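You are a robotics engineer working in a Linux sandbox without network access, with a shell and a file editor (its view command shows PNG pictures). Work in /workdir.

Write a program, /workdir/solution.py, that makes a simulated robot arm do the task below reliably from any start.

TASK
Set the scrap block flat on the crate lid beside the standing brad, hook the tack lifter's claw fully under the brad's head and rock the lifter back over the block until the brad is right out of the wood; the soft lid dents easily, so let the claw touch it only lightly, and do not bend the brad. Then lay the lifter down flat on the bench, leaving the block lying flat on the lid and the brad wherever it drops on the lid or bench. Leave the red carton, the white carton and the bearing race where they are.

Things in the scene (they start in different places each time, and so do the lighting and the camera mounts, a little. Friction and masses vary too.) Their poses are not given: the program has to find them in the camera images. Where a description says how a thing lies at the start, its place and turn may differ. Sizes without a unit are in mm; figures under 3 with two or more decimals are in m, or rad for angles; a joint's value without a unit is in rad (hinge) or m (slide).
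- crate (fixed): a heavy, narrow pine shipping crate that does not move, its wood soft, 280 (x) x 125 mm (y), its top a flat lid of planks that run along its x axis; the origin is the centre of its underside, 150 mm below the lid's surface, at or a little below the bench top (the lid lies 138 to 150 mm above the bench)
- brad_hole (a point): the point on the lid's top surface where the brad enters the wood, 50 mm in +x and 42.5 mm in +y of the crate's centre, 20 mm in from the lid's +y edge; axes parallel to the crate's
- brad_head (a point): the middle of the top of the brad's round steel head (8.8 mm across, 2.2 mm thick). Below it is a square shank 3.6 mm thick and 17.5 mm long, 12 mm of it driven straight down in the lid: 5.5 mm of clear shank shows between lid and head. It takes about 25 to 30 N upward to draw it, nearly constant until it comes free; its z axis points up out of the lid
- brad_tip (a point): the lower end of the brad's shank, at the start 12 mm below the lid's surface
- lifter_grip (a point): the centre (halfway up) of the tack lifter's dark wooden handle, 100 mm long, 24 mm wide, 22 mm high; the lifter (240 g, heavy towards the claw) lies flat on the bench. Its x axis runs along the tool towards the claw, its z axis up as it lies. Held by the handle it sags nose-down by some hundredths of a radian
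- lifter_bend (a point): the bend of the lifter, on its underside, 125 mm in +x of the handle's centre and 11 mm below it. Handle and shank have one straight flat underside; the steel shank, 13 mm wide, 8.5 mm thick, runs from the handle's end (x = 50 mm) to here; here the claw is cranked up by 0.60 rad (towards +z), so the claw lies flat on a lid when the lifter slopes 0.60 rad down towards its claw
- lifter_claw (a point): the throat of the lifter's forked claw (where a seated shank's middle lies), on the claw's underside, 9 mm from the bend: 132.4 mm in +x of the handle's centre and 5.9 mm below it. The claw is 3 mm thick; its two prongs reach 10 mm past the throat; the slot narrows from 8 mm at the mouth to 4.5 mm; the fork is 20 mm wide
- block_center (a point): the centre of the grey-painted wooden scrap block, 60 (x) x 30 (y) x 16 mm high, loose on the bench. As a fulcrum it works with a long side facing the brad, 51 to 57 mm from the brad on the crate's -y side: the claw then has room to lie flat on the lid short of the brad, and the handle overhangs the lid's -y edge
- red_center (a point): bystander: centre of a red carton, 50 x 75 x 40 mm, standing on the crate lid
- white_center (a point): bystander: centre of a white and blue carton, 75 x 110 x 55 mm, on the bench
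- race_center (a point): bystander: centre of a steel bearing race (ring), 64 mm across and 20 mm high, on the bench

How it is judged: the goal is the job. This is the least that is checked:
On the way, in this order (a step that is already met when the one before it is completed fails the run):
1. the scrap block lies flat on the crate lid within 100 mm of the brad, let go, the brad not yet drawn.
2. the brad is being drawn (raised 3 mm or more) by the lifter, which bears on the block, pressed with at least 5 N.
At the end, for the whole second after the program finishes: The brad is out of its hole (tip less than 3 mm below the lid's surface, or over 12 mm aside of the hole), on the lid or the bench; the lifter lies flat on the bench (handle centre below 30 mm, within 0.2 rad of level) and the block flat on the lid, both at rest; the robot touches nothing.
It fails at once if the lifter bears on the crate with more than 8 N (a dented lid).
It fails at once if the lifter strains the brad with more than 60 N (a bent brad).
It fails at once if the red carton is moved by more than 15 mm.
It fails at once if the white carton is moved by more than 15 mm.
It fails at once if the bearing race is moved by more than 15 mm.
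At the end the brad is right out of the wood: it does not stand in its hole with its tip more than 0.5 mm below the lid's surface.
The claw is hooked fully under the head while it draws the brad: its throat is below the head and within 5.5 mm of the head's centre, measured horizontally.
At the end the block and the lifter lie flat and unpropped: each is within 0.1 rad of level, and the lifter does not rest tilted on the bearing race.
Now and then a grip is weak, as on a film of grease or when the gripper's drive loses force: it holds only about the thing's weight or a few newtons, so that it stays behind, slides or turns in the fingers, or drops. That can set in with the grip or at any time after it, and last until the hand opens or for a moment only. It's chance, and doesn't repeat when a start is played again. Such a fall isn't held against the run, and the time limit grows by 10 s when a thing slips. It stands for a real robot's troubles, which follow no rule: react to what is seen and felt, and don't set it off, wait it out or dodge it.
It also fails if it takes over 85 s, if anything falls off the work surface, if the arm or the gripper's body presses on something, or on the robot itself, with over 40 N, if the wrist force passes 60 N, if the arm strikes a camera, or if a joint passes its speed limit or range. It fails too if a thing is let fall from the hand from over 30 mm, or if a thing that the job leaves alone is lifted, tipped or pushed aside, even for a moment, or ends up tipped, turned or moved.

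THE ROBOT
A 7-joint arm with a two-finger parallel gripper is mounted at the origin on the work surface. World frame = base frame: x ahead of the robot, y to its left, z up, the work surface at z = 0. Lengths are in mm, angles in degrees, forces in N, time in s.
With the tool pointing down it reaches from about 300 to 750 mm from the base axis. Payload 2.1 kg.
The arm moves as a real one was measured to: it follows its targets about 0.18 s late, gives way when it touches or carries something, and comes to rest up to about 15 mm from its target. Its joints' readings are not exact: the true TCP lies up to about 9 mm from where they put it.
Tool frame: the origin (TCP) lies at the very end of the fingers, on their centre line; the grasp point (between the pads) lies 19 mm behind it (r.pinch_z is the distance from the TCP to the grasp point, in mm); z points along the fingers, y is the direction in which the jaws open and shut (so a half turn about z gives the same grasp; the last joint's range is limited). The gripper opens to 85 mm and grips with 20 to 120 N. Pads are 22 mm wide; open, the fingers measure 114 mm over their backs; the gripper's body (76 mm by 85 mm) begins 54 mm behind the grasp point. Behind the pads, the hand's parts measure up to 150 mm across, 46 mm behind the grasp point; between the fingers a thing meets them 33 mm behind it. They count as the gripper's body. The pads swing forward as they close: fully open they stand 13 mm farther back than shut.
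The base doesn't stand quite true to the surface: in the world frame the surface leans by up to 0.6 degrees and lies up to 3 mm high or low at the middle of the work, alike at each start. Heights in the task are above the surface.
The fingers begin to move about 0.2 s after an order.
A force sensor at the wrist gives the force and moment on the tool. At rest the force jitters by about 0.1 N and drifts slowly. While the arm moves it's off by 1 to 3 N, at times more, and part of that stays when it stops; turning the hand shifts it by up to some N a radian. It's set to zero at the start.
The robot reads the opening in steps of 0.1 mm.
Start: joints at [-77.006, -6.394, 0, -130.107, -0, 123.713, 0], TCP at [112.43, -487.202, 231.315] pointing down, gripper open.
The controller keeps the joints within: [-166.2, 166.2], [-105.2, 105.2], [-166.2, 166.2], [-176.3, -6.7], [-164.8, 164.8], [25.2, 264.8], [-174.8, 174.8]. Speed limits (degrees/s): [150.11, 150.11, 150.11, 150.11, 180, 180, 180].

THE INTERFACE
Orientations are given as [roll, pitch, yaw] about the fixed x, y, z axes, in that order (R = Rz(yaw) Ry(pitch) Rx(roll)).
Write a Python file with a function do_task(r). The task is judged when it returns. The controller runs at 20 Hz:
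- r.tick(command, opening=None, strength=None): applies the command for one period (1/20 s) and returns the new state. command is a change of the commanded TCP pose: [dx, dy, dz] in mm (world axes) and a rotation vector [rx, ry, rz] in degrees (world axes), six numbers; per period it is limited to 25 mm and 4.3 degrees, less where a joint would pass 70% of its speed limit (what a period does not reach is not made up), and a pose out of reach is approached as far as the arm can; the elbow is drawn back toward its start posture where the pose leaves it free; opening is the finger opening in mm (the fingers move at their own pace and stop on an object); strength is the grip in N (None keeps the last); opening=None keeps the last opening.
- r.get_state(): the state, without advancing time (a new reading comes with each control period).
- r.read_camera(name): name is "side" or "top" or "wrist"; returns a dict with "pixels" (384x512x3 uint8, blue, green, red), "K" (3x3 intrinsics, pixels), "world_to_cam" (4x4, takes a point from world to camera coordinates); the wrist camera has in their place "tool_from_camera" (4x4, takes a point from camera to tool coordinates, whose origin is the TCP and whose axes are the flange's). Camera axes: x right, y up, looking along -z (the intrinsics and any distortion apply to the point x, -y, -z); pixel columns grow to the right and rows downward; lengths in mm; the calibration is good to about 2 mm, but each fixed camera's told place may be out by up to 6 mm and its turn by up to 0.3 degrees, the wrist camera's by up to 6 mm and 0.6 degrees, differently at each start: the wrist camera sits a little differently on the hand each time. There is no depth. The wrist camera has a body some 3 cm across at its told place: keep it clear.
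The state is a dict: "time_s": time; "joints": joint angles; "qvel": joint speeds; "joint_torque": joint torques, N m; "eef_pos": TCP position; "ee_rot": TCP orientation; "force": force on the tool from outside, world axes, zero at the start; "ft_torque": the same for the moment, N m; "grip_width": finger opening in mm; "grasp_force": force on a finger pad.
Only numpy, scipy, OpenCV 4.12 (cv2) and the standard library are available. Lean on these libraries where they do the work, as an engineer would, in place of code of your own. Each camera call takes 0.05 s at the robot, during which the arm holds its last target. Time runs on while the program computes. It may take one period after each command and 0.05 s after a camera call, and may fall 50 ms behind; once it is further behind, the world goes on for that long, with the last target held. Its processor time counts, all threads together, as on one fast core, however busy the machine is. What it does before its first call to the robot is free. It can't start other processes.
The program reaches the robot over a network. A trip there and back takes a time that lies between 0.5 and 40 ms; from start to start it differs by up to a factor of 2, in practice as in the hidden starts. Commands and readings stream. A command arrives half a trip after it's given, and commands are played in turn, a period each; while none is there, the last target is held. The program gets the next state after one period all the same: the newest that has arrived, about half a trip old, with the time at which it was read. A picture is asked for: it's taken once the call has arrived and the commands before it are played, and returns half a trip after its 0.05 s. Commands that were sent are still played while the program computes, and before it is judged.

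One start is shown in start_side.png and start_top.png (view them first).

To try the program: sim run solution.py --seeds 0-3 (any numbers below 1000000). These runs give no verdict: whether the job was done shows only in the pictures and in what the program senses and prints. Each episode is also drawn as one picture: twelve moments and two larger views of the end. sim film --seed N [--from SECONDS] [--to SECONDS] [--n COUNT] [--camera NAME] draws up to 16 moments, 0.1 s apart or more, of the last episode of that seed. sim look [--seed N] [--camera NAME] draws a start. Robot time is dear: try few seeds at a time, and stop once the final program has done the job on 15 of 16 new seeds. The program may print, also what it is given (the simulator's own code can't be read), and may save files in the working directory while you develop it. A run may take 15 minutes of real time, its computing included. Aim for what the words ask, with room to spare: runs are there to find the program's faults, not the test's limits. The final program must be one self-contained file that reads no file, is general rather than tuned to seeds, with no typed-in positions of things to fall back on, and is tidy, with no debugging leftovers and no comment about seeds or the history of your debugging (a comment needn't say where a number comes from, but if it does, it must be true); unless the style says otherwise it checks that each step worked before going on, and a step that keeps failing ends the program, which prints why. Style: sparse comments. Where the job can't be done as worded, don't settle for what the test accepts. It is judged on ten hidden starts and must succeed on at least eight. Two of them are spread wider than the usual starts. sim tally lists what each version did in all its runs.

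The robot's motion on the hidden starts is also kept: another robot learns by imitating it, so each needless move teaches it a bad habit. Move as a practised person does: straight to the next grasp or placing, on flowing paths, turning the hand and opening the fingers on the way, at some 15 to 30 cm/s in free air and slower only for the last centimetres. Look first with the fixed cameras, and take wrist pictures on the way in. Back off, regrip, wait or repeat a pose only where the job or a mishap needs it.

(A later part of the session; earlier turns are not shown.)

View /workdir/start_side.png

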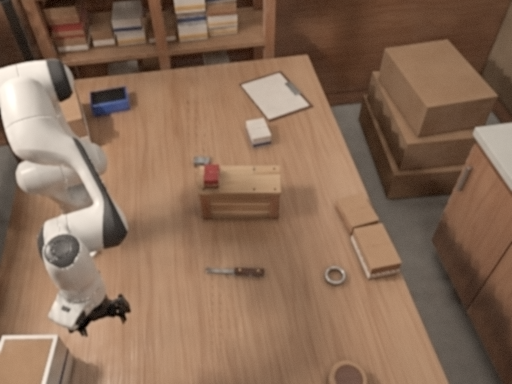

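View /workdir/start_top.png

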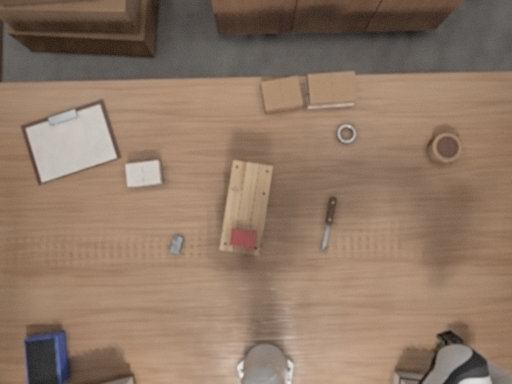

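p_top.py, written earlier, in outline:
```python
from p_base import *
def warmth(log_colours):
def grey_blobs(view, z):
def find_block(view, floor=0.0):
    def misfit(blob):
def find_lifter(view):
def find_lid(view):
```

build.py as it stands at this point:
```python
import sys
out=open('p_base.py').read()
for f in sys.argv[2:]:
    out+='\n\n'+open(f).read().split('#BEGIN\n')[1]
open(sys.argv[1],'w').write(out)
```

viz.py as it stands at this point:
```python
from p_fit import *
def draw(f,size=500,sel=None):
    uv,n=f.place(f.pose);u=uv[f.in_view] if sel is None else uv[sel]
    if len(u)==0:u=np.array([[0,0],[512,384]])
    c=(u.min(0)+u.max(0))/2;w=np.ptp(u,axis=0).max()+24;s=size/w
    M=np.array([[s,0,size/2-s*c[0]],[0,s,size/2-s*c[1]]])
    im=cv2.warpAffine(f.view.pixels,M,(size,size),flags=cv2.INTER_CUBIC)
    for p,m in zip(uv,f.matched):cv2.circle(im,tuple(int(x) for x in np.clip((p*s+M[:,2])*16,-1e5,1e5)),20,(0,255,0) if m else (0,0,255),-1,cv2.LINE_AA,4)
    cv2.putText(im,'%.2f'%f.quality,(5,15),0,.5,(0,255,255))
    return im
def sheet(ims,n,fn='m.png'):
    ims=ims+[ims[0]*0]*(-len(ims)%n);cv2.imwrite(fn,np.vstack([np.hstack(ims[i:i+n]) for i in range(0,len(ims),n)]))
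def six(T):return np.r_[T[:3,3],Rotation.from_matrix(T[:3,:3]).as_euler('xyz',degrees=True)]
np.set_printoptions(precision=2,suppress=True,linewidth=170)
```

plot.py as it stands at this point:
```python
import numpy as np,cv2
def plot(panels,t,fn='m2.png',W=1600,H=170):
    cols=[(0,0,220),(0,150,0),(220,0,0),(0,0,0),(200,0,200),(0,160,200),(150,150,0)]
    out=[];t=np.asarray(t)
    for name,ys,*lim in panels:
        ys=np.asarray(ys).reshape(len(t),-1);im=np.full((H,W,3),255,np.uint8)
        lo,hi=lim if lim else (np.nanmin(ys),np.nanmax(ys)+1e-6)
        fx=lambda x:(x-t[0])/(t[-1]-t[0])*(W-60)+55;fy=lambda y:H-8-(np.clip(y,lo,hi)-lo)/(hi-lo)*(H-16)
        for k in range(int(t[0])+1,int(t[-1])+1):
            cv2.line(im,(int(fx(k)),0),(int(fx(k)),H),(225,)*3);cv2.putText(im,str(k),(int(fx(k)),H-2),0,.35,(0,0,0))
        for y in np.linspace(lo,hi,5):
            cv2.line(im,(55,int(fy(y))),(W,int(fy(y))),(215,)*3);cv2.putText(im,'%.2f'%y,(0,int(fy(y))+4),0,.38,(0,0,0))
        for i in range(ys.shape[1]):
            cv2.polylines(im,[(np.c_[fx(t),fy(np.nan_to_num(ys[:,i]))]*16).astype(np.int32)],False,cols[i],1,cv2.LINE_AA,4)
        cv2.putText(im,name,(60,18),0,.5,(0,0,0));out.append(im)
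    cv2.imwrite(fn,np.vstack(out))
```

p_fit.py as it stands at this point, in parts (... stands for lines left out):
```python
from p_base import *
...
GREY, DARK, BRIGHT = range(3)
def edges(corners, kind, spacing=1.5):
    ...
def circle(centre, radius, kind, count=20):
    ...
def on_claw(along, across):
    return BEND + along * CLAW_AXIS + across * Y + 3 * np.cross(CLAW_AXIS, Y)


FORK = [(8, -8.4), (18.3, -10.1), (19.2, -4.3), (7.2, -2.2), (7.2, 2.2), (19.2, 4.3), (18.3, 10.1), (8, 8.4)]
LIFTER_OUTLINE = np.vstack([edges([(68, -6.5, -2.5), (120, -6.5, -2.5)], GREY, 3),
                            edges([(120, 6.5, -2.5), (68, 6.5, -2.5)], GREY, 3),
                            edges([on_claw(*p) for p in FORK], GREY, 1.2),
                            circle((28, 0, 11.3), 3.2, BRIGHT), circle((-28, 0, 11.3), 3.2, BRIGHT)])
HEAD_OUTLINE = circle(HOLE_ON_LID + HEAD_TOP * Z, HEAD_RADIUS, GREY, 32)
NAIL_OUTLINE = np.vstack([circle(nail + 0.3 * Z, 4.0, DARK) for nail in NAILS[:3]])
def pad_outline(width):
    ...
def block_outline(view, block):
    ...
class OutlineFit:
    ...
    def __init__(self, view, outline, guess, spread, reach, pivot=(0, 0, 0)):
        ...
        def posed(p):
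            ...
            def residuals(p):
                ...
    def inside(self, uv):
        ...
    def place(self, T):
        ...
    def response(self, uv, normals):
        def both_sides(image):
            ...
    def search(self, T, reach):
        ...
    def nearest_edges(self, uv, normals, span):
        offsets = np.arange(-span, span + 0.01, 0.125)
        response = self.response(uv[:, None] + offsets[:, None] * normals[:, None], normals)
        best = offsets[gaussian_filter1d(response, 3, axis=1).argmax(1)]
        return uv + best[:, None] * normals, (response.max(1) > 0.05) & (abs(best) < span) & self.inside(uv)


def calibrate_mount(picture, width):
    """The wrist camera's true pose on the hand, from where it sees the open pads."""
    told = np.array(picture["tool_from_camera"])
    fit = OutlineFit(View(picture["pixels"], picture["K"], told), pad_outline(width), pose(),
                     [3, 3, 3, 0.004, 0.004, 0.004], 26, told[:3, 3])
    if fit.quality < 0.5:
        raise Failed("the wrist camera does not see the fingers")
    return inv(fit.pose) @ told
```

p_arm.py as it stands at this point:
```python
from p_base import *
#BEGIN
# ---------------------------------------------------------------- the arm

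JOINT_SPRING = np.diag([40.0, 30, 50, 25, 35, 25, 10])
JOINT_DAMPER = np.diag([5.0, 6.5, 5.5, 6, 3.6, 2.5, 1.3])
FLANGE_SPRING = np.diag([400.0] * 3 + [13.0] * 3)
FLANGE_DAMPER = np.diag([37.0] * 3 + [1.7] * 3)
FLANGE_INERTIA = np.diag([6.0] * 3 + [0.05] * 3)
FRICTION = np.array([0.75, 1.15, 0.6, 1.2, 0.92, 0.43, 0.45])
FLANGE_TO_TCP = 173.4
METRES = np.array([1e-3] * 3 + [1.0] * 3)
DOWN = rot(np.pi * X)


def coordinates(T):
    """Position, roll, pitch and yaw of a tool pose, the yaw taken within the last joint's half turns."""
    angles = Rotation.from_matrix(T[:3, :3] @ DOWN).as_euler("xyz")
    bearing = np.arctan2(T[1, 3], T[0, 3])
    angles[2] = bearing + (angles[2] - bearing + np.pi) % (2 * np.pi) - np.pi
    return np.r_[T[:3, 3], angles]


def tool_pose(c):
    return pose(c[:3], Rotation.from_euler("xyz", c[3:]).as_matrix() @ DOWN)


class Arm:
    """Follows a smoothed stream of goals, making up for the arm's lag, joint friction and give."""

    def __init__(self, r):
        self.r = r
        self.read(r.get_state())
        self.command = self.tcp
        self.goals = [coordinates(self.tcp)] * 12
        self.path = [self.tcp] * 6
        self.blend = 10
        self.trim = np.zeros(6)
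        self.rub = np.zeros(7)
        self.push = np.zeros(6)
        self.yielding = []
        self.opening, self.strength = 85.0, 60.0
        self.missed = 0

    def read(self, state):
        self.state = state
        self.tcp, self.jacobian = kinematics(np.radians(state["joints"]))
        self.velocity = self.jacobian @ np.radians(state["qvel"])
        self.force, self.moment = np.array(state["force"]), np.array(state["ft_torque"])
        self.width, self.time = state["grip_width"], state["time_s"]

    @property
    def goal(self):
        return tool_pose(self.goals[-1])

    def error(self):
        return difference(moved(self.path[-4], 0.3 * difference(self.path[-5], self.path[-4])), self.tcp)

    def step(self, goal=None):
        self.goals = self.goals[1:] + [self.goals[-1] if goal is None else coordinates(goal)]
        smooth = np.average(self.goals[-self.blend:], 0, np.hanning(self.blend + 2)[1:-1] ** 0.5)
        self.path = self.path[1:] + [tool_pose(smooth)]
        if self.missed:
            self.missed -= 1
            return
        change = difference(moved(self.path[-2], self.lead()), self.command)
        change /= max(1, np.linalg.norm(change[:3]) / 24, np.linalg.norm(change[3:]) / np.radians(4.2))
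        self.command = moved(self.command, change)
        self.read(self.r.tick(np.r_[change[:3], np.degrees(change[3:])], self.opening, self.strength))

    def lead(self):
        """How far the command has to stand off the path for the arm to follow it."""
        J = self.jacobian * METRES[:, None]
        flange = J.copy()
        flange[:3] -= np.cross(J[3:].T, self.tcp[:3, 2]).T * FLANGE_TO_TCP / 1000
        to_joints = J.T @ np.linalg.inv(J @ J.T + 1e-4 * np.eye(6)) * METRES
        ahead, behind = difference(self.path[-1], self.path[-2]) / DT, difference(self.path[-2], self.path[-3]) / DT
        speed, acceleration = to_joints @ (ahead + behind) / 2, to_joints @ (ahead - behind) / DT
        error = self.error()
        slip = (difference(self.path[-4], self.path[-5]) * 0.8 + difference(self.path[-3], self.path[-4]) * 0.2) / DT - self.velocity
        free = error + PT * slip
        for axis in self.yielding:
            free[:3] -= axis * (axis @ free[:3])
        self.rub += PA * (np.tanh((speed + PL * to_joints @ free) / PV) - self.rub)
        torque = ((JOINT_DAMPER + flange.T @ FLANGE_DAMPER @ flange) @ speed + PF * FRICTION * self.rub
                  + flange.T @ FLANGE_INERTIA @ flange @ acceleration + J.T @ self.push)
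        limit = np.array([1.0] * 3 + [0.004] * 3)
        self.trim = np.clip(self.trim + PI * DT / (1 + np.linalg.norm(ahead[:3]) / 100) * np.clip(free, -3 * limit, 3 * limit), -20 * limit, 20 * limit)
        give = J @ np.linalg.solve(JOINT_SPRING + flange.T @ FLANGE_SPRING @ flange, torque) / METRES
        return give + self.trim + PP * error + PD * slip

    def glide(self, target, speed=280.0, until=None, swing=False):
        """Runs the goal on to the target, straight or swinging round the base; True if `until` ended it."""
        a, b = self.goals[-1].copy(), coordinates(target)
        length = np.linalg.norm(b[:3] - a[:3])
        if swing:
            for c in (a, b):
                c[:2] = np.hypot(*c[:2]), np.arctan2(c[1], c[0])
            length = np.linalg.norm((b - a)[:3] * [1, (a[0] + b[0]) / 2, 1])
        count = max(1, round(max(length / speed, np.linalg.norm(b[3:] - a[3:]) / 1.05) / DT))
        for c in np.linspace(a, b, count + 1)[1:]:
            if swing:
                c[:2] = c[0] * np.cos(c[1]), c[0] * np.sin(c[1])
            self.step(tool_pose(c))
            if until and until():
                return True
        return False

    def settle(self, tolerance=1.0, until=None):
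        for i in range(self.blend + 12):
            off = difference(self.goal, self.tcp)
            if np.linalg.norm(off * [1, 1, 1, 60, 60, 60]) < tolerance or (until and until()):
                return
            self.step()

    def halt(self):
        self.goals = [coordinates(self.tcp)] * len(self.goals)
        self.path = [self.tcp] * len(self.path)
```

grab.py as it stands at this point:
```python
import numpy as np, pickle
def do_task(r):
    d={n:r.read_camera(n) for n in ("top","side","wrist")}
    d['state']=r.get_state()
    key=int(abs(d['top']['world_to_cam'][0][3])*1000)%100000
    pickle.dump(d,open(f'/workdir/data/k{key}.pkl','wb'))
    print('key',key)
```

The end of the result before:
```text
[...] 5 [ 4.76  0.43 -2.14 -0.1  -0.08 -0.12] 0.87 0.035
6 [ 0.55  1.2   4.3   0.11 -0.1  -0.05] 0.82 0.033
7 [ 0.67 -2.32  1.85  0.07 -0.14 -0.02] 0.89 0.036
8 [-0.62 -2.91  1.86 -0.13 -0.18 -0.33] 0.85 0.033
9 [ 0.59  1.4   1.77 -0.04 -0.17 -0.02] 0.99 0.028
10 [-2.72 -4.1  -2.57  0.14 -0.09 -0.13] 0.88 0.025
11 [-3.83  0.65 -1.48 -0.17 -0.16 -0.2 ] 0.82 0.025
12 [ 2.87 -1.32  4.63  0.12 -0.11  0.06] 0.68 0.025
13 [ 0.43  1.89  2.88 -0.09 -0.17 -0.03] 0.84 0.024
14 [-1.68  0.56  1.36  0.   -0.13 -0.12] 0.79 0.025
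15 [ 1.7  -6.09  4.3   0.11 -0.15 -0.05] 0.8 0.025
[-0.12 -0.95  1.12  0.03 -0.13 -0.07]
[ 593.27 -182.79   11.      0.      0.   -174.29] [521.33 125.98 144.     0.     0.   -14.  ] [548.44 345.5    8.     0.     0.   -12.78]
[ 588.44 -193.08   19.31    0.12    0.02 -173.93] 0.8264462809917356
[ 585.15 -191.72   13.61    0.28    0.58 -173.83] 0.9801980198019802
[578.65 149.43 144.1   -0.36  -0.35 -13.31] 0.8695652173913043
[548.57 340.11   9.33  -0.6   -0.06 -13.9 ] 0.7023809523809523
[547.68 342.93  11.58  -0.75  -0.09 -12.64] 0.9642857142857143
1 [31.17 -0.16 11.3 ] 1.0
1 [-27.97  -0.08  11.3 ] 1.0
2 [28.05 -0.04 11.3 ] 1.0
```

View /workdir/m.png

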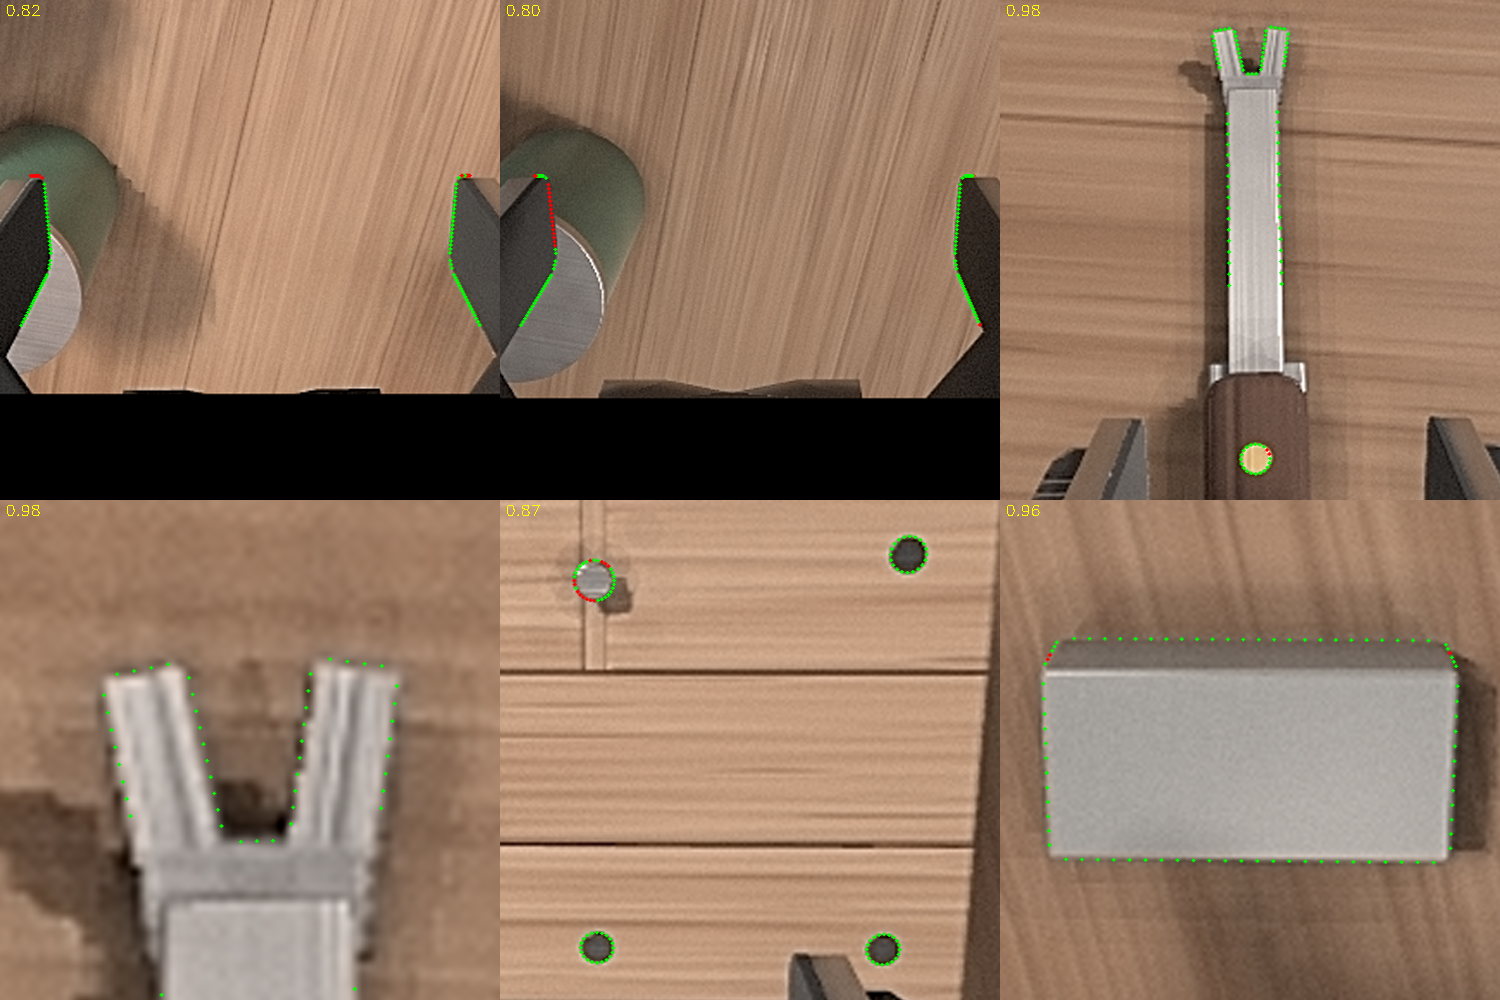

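```bash
cd /workdir; python3 - <<'E'
s=open('p_fit.py').read()
s=s.replace("-10.5,","-10.2,").replace("(10.5,","(10.3,").replace("(8.5,","(8.3,").replace("(-9.5,","(-9.2,").replace("circle((-28,","circle((-32,")
s=s[:s.index("def calibrate_mount")]+'''def calibrate_mount(pictures, width):
    """The wrist camera's true pose on the hand, from where it sees the open pads against several backgrounds."""
    told = np.array(pictures[0]["tool_from_camera"])
    view = View(np.max([picture["pixels"] for picture in pictures], 0), pictures[0]["K"], told)
    fit = OutlineFit(view, pad_outline(width), pose(), [3, 3, 3, 0.004, 0.004, 0.004], 26, told[:3, 3])
    if fit.quality < 0.4:
        raise Failed("the wrist camera does not see the fingers")
    return inv(fit.pose) @ told
'''
open('p_fit.py','w').write(s)
s=open('p_arm.py').read()
import re
for k,v in dict(PA=.55,PL=4,PV=.009,PF=.85,PI=4.5,PP=.3,PD=.05,PT=.05).items():s=re.sub(r'\b'+k+r'\b',str(v),s)
s=s.replace('''    def halt(self):''','''    def catch_up(self):
        """Skips the part of the path that went by during a picture."""
        self.read(self.r.get_state())
        self.missed = int(np.clip(round((self.time - self.last_tick) / DT), 0, 2))

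    def halt(self):''').replace("self.opening, self.strength))\n","self.opening, self.strength))\n        self.last_tick = self.time\n").replace("        self.missed = 0\n","        self.missed, self.last_tick = 0, self.time\n")
open('p_arm.py','w').write(s)
E
cat > p_job.py <<'E'
from p_top import *
from p_fit import *
from p_arm import *
#BEGIN
# ---------------------------------------------------------------- the job

FULCRUM = 41.5
GRIP_POINT = np.array([37.0, 0.0, -2.5])
LIFTER_WEIGHT = 2.35
TRAVEL_HEIGHT = 235.0


def levelled(T, about=(0, 0, 0)):
    return pose(apply(T, about), rot(yaw_of(T) * Z)) @ pose(-np.array(about, float))


def at_height(T, z):
    return shifted(T, (z - T[2, 3]) * Z)


def between(A, B, share):
    return tool_pose((1 - share) * coordinates(A) + share * coordinates(B))


def lifter_grasp(lifter):
    """The hand's pose on the lifter: leaning back, so that the camera sees the claw, as far as reach allows."""
    for lean in np.arange(0.58, -0.01, -0.02):
        grasp = pose(GRIP_POINT, rot((np.pi - lean) * Y))
        hand = lifter @ grasp
        to_wrist = apply(hand, -TOOL_LENGTH * Z) - LINKS[0][1] * Z
        along = to_wrist @ hand[:3, 2]
        if np.hypot(along, np.sqrt(to_wrist @ to_wrist - along ** 2) - LINKS[6][0]) < 690:
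            break
    return grasp


class Job:
    def __init__(self, r):
        self.r, self.arm = r, Arm(r)
        self.first_picture, self.mount = r.read_camera("wrist"), None
        top = self.overview()
        self.lid, self.block, self.lifter = find_lid(top), find_block(top), find_lifter(top)

    def overview(self):
        picture = self.r.read_camera("top")
        return View(picture["pixels"], picture["K"], inv(np.array(picture["world_to_cam"])))

    def look(self):
        picture = self.r.read_camera("wrist")
        self.arm.read(self.r.get_state())
        if self.mount is None:
            self.mount = calibrate_mount([self.first_picture, picture], self.arm.width)
        return View(picture["pixels"], picture["K"], self.arm.tcp @ self.mount)

    def close(self, width, strength):
        arm = self.arm
        arm.opening, arm.strength = 0.0, strength
        for i in range(30):
            before = arm.width
            arm.step()
            if i > 5 and abs(arm.width - before) < 0.25:
                break
        return abs(arm.width - width) < 4

    def release(self, opening):
        arm = self.arm
        arm.opening = opening
        for _ in range(25):
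            arm.step()
            if arm.width > opening - 4:
                return

    def lower(self, target, speed, force):
        """Glides down until the hand is held up."""
        arm = self.arm
        free = [arm.force[2]]

        def touching():
            free.append(arm.force[2])
            return free[-1] - np.median(free[-9:-1]) > force

        touched = arm.glide(target, speed, touching)
        arm.halt()
        return touched

    def pick_block(self):
        arm = self.arm
        grasp = pose((0, 0, -9.5), rot(-np.pi / 2 * Z) @ DOWN)
        arm.glide(at_height(self.block @ grasp, TRAVEL_HEIGHT), 300, swing=True)
        arm.glide(shifted(self.block @ grasp, 85 * Z))
        for height, speed, reach in ((50, 120, 34), (22, 70, 12)):
            arm.glide(shifted(self.block @ grasp, height * Z), speed)
            view = self.look()
            fit = OutlineFit(view, block_outline(view, self.block), self.block, [8, 8, 4, 0.005, 0.005, 0.06], reach)
            self.block = levelled(fit.pose)
            arm.opening = 74.0
            arm.catch_up()
        arm.glide(self.block @ grasp, 70)
        arm.settle(6)
        if not self.close(60, 40):
            raise Failed("the block was missed")
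        self.held = inv(arm.tcp) @ self.block
        self.held[1, 3] = 0

    def place_block(self):
        arm = self.arm
        seat = pose(HOLE_ON_LID + (0, -FULCRUM - BLOCK_HALF[1], BLOCK_HALF[2]))

        def hand(height):
            return shifted(self.lid @ seat @ inv(self.held), height * Z)

        arm.glide(at_height(arm.goal, self.lid[2, 3] + 75))
        arm.glide(hand(55))
        for height, speed, reach in ((25, 70, 30), (10, 40, 8)):
            arm.glide(hand(height), speed)
            view = self.look()
            fit = OutlineFit(view, np.vstack([HEAD_OUTLINE, NAIL_OUTLINE]), self.lid, [8, 8, 5, 0.003, 0.003, 0.02], reach, HOLE_ON_LID)
            self.lid = levelled(fit.pose, HOLE_ON_LID)
            block = arm.tcp @ self.held
            fit = OutlineFit(view, block_outline(view, block), block, [0.5, 3, 0.5, 0.005, 0.005, 0.02], 8)
            self.held = inv(arm.tcp) @ fit.pose
            arm.catch_up()
        arm.glide(hand(4), 25)
        if not self.lower(hand(-12), 15, 2.0):
            raise Failed("the block did not touch the lid")
        self.release(76)
        view, block = self.look(), levelled(arm.tcp @ self.held)
        fit = OutlineFit(view, np.vstack([HEAD_OUTLINE, NAIL_OUTLINE]), self.lid, [3, 3, 2, 0.003, 0.003, 0.01], 6, HOLE_ON_LID)
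        self.lid = levelled(fit.pose, HOLE_ON_LID)
        print("block z by touch", block[2, 3] - self.lid[2, 3])
        block = at_height(block, self.lid[2, 3] + BLOCK_HALF[2])
        fit = OutlineFit(view, block_outline(view, block), block, [3, 3, 0.2, 0.002, 0.002, 0.03], 8)
        self.seat = inv(self.lid) @ levelled(fit.pose)
        self.fulcrum = HOLE_ON_LID[1] - self.seat[1, 3] - BLOCK_HALF[1]
        print("seat", self.seat[:3, 3], yaw_of(self.seat), self.fulcrum)

    def pick_lifter(self):
        arm = self.arm
        grasp = lifter_grasp(self.lifter)
        arm.glide(shifted(arm.goal, 65 * Z), 220)
        arm.glide(at_height(between(arm.goal, self.lifter @ grasp, 0.6), arm.goal[2, 3]))
        arm.opening = 48.0
        arm.glide(shifted(self.lifter @ grasp, 80 * Z))
        for height, speed, reach in ((48, 100, 34), (22, 60, 12)):
            arm.glide(shifted(self.lifter @ grasp, height * Z), speed)
            fit = OutlineFit(self.look(), LIFTER_OUTLINE, self.lifter, [8, 8, 5, 0.005, 0.005, 0.06], reach, (70, 0, 0))
            self.lifter = levelled(fit.pose, GRIP_POINT)
            arm.catch_up()
        arm.glide(self.lifter @ grasp, 60)
        arm.settle(3)
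        if not self.close(24, 120):
            raise Failed("the lifter was missed")
        self.held = inv(arm.tcp) @ self.lifter
        self.see_lifter_in_hand(self.look())

    def see_lifter_in_hand(self, view, spread=(2, 2, 0.5, 0.005, 0.03, 0.02)):
        fit = OutlineFit(view, LIFTER_OUTLINE, self.arm.tcp @ self.held, spread, 8, (32, 0, 0))
        self.held = inv(self.arm.tcp) @ fit.pose
        print("held", apply(self.held, GRIP_POINT).round(1), apply(self.held, TIPS).round(1), np.arcsin(self.held[2, 0]).round(3), round(fit.quality, 2))

    def hand_for(self, point, offset, slope):
        """The hand's pose that puts a point of the lifter at an offset from the hole."""
        lifter = self.lid @ pose(HOLE_ON_LID + offset, rot(np.pi / 2 * Z) @ rot(slope * Y)) @ pose(-point)
        return lifter @ inv(self.held)

    def from_hole(self, point):
        return apply(inv(self.lid) @ self.arm.tcp @ self.held, point) - HOLE_ON_LID

    def hook(self):
        arm = self.arm
        short = 6.5
        toe = next((d for d in np.arange(0.04, 0.3, 0.01)
                    if 19 * np.sin(d) + (self.fulcrum - short - 19 * np.cos(d)) * np.tan(CRANK + d) > 18.3), 0.3)
        above = self.hand_for(TIPS, (0, -short - 4, 45), CRANK + toe)
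        arm.push[2] = LIFTER_WEIGHT
        arm.glide(shifted(arm.goal, 30 * Z), 200)
        arm.glide(at_height(between(arm.goal, above, 0.2), self.lid[2, 3] + 65))
        arm.glide(above)
        for height, speed, reach in ((18, 60, 16), (7, 25, 6)):
            arm.glide(self.hand_for(TIPS, (0, -short, height), CRANK + toe), speed)
            view = self.look()
            block = block_outline(view, self.lid @ self.seat)
            block[:, :3] = apply(self.seat, block[:, :3])
            fit = OutlineFit(view, np.vstack([HEAD_OUTLINE, NAIL_OUTLINE, block]), self.lid, [3, 3, 2, 0.003, 0.003, 0.01], reach, HOLE_ON_LID)
            print("lid shift", (apply(inv(self.lid) @ fit.pose, HOLE_ON_LID) - HOLE_ON_LID).round(1))
            self.lid = levelled(fit.pose, HOLE_ON_LID)
            self.see_lifter_in_hand(view)
            arm.catch_up()
        arm.glide(self.hand_for(TIPS, (0, -short, 3), CRANK + toe), 10)
        if not self.lower(self.hand_for(TIPS, (0, -short, -8), CRANK + toe), 7, 0.9):
            raise Failed("the claw did not touch the lid")
        tips = self.from_hole(TIPS)
        print("touch", arm.time, tips.round(1))
        self.lid = shifted(self.lid, tips[2] * Z)
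        axes = self.lid[:3, :3]
        zero = self.free_force
        arm.blend, arm.yielding = 4, [Z]
        give = np.array([0, 0, -0.5])
        for y in np.arange(-short, 16, 0.5):
            felt = (arm.force - zero) @ axes
            give[2] = np.clip(give[2] + 0.06 * (felt[2] - 1.5), -3, 3)
            give[0] += 0.05 * (felt[0] - np.clip(felt[0], -1, 1))
            slope = CRANK + np.interp(y, (-short + 2, 7), (toe, 0.02))
            arm.step(self.hand_for(TIPS, give + y * Y, slope))
            if felt[1] < -3.5:
                break
        print("seated", arm.time, y, self.from_hole(THROAT).round(1), give.round(1), felt.round(1))
        self.zero = zero
        arm.halt()
        self.see_lifter_in_hand(self.look())

    def pry(self):
        arm = self.arm
        axes = self.lid[:3, :3]
        throat = self.from_hole(THROAT)
        arm.yielding = [Z, axes[:, 1]]
        for slope in np.arange(CRANK, 0.05, -0.01):
            rock = CRANK - slope
            heel = 2 * BLOCK_HALF[2] - (self.fulcrum - 9 * np.cos(rock)) * np.tan(slope)
            press = np.interp(heel, (0.5, 4), (0, 9))
            arm.push[:3] = (LIFTER_WEIGHT - press) * Z
            arm.step(self.hand_for(THROAT, (throat[0], throat[1], max(heel, 0) + 9 * np.sin(rock)), slope))
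        for _ in range(4):
            arm.step()
        print("pried", arm.time, self.from_hole(THROAT).round(1))
        self.see_lifter_in_hand(self.look(), (2, 2, 1, 0.005, 0.1, 0.02))
        print("pried", arm.time, self.from_hole(THROAT).round(1))
        arm.push[:3] = LIFTER_WEIGHT * Z
        arm.halt()
        arm.blend, arm.yielding = 10, []

    def lay_down(self):
        arm = self.arm
        rest = self.lifter @ inv(self.held)
        arm.glide(shifted(arm.goal, 50 * Z), 150)
        self.look()
        arm.glide(at_height(between(arm.goal, rest, 0.7), arm.goal[2, 3]))
        arm.glide(shifted(rest, 35 * Z))
        arm.glide(shifted(rest, 8 * Z), 60)
        self.look()
        if not self.lower(shifted(rest, -15 * Z), 20, 3):
            raise Failed("the lifter did not touch the bench")
        arm.push[:] = 0
        self.release(48)
        self.look()
        arm.glide(shifted(arm.goal, 80 * Z), 200)
        arm.settle(5)
        self.look()


def do_task(r):
    try:
        job = Job(r)
        job.pick_block()
        job.place_block()
        job.pick_lifter()
        job.hook()
        job.pry()
        job.lay_down()
    except Failed as reason:
        print("Stopped:", reason)
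E
python3 - <<'E'
s=open('p_job.py').read()
s=s.replace("""        free = [arm.force[2]]

        def touching():
            free.append(arm.force[2])
            return free[-1] - np.median(free[-9:-1]) > force
""","""        readings = [arm.force]

        def touching():
            self.free_force = np.median(readings[-14:], 0)
            readings.append(arm.force)
            return arm.force[2] - self.free_force[2] > force
""")
open('p_job.py','w').write(s)
E
cat > dbg.py <<'E'
#BEGIN
import pickle as _pk, sys as _sys
_LOG=dict(t=[],pics=[],fits=[]);_A=[]
_oi=OutlineFit.__init__
def _fi(s,*a,**k):
    _oi(s,*a,**k);_LOG['fits'].append(dict(n=len(_LOG['pics'])-1,px=s.view.pixels,K=s.view.K,cam=s.view.camera,outline=s.outline,args=a[2:],kw=k,pose=s.pose,matched=s.matched,in_view=s.in_view,quality=s.quality,who=_sys._getframe(1).f_code.co_name))
OutlineFit.__init__=_fi
_ai=Arm.__init__
def _a2(s,r):_ai(s,r);_A.append(s)
Arm.__init__=_a2
class _R:
    def __init__(s,r):s.r=r
    def get_state(s):return s.r.get_state()
    def tick(s,*a):
        st=s.r.tick(*a);A=_A[0];_LOG['t'].append((st,A.command,A.path[-3],A.path[-4],A.trim,a[1]));return st
    def read_camera(s,n):
        b=s.r.get_state();p=s.r.read_camera(n);_LOG['pics'].append((n,p,b,s.r.get_state()));return p
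_do=do_task
def do_task(r):
    try:_do(_R(r))
    finally:
        key=int(_LOG['pics'][0][1]['pixels'].sum());print('key',key);_pk.dump(_LOG,open(f'/workdir/data/k{key}.pkl','wb'))
E
cat > go.sh <<'E'
python3 build.py x.py p_top.py p_fit.py p_arm.py p_job.py $2 dbg.py; sim run x.py --seeds $1 > out.txt; grep -v -e '  key ' -e printed: out.txt
python3 - <<'P'
import re,os
for s,k in re.findall(r'seed (\d+):(?:(?!seed \d+:).)*?key (\d+)',open('out.txt').read(),re.S): os.replace(f'data/k{k}.pkl',f'data/run{s}.pkl')
P
E
cat > show.py <<'E'
import sys,pickle
from viz import *
from plot import plot
L=pickle.load(open(f'data/run{sys.argv[1]}.pkl','rb'))
ims=[]
for d in L['fits']:
    f=OutlineFit.__new__(OutlineFit);f.__dict__.update(d);f.view=View(d['px'],d['K'],d['cam']);im=draw(f,330);p=L['pics'][d['n']]
    v=kinematics(np.radians(p[3]['joints']))[1]@np.radians(p[3]['qvel'])
    cv2.putText(im,'%s %.1f'%(d['who'],p[3]['time_s']),(50,15),0,.45,(0,255,255));ims.append(im)
    if len(sys.argv)<3:print(d['who'],p[2]['time_s'],p[3]['time_s'],six(f.pose),'%.2f'%f.quality,v[:3].round())
sheet(ims,6)
sheet([p[1]['pixels'] for p in L['pics'][-9:]],3,'m3.png')
T=L['t']
if len(sys.argv)>2:T=[x for x in T if float(sys.argv[2])<x[0]['time_s']<float(sys.argv[3])]
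K=[kinematics(np.radians(x[0]['joints'])) for x in T]
E=np.array([difference(moved(x[2],.3*difference(x[3],x[2])),k[0]) for x,k in zip(T,K)])
g=lambda n:np.array([x[0][n] for x in T])
plot([('err',E[:,:3],-5,5),('rot err',np.degrees(E[:,3:]),-2,2),('vel',[(k[1]@np.radians(x[0]['qvel']))[:3] for x,k in zip(T,K)]),('force',g('force')),('force',g('force'),-6,6),('moment',g('ft_torque')),('trim',[x[4][:3] for x in T]),('grip w,f',np.c_[g('grip_width'),g('grasp_force')])],g('time_s'),H=160)
E
bash go.sh 0; python3 show.py 0
```

```text
seed 0: ran (31.1 s, 0.2 s of it while the program computed)
  peaks (forces smoothed over 0.04 s; joint_speed as a share of its limit): {'wrist_N': 9.47, 'joint_speed': 0.51}
    block z by touch 3.568947535657543
    seat [ 49.44686986 -12.72947432   7.75707554] -0.000993717040759312 40.229474320878154
    held [ 1.3 -0.5  3.1] [-88.   -3.9  55.8] 0.554 0.93
    lid shift [ 1.6 -0.6 -3.4]
    held [ 1.3 -0.3  2.9] [-87.8  -3.6  56. ] 0.558 0.73
    lid shift [-0.7 -0.9  1.5]
    held [ 1.3 -0.4  2.8] [-87.7  -3.7  55.9] 0.56 0.76
    touch 19.6 [ 0.4 -7.2 -2.1]
    seated 21.85 15.5 [-0.8  0.7  0.2] [ 0.   0.  -0.6] [-0.1 -2.8  2. ]
    held [ 1.2 -0.4  2.7] [-87.8  -3.9  55.9] 0.561 0.79
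    pried 24.8583 [-2.1  5.9 15.6]
    held [ 0.7 -0.2  2. ] [-88.5  -3.6  54.9] 0.557 0.8
    pried 24.9167 [-2.4  6.1 16.9]
seed 0 drawn, picture: /workdir/pics/film_20_0.png
1 run
calibrate_mount 4.8667 4.925 [ 2.6  -0.9  -2.68 -0.18  0.18 -0.23] 1.00 [   3.    3. -188.]
pick_block 4.8667 4.925 [548.56 342.96   1.26  -0.06  -0.02 -12.83] 0.92 [   3.    3. -188.]
pick_block 5.375 5.4333 [547.74 342.69   7.49  -0.03  -0.03 -12.65] 0.99 [  1.  -8. -68.]
place_block 8.4333 8.4917 [520.29 119.28 142.22  -0.02  -0.03 -13.45] 0.57 [  4. -33. -56.]
place_block 8.4333 8.4917 [564.18 100.67 197.04  -0.01   0.06 -14.35] 0.70 [  4. -33. -56.]
place_block 8.8917 8.95 [520.47 121.62 141.    -0.02  -0.01 -13.68] 0.49 [  2. -10. -40.]
place_block 8.8917 8.95 [566.47  96.47 170.28  -0.13   0.01 -14.24] 0.69 [  2. -10. -40.]
place_block 10.3 10.3583 [520.45 121.72 143.3   -0.01   0.01 -13.35] 0.62 [2. 1. 2.]
place_block 10.3 10.3583 [565.62  97.92 151.05  -0.     0.01 -13.4 ] 0.62 [2. 1. 2.]
pick_lifter 12.8583 12.9167 [ 582.58 -195.64    7.38    0.05    0.12 -172.48] 0.99 [ -26.  -70. -126.]
pick_lifter 13.4167 13.475 [ 583.16 -192.63    9.52    0.08    0.12 -173.75] 0.97 [-22. -27. -55.]
see_lifter_in_hand 14.675 14.7333 [ 584.2  -196.35    9.03    0.04   -1.23 -175.59] 0.93 [-0.  1. -1.]
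hook 17.5333 17.5917 [521.48 121.52 139.87  -0.1   -0.09 -14.11] 0.63 [ -5.  26. -61.]
see_lifter_in_hand 17.5333 17.5917 [553.71  47.14 275.37   0.51  45.52  76.9 ] 0.73 [ -5.  26. -61.]
hook 18.1417 18.2 [520.79 120.33 141.3   -0.11  -0.17 -13.67] 0.60 [ -2.   6. -25.]
see_lifter_in_hand 18.1417 18.2 [554.94  49.   253.76   0.    45.38  76.15] 0.76 [ -2.   6. -25.]
see_lifter_in_hand 21.85 21.9083 [554.33  49.52 221.48   0.02  35.56  76.29] 0.79 [1. 2. 3.]
see_lifter_in_hand 24.8583 24.9167 [548.14  27.9  169.18   0.12   3.04  76.66] 0.80 [-0.  1. -2.]
```

View /workdir/m3.png

View /workdir/m2.png

View /workdir/m.png

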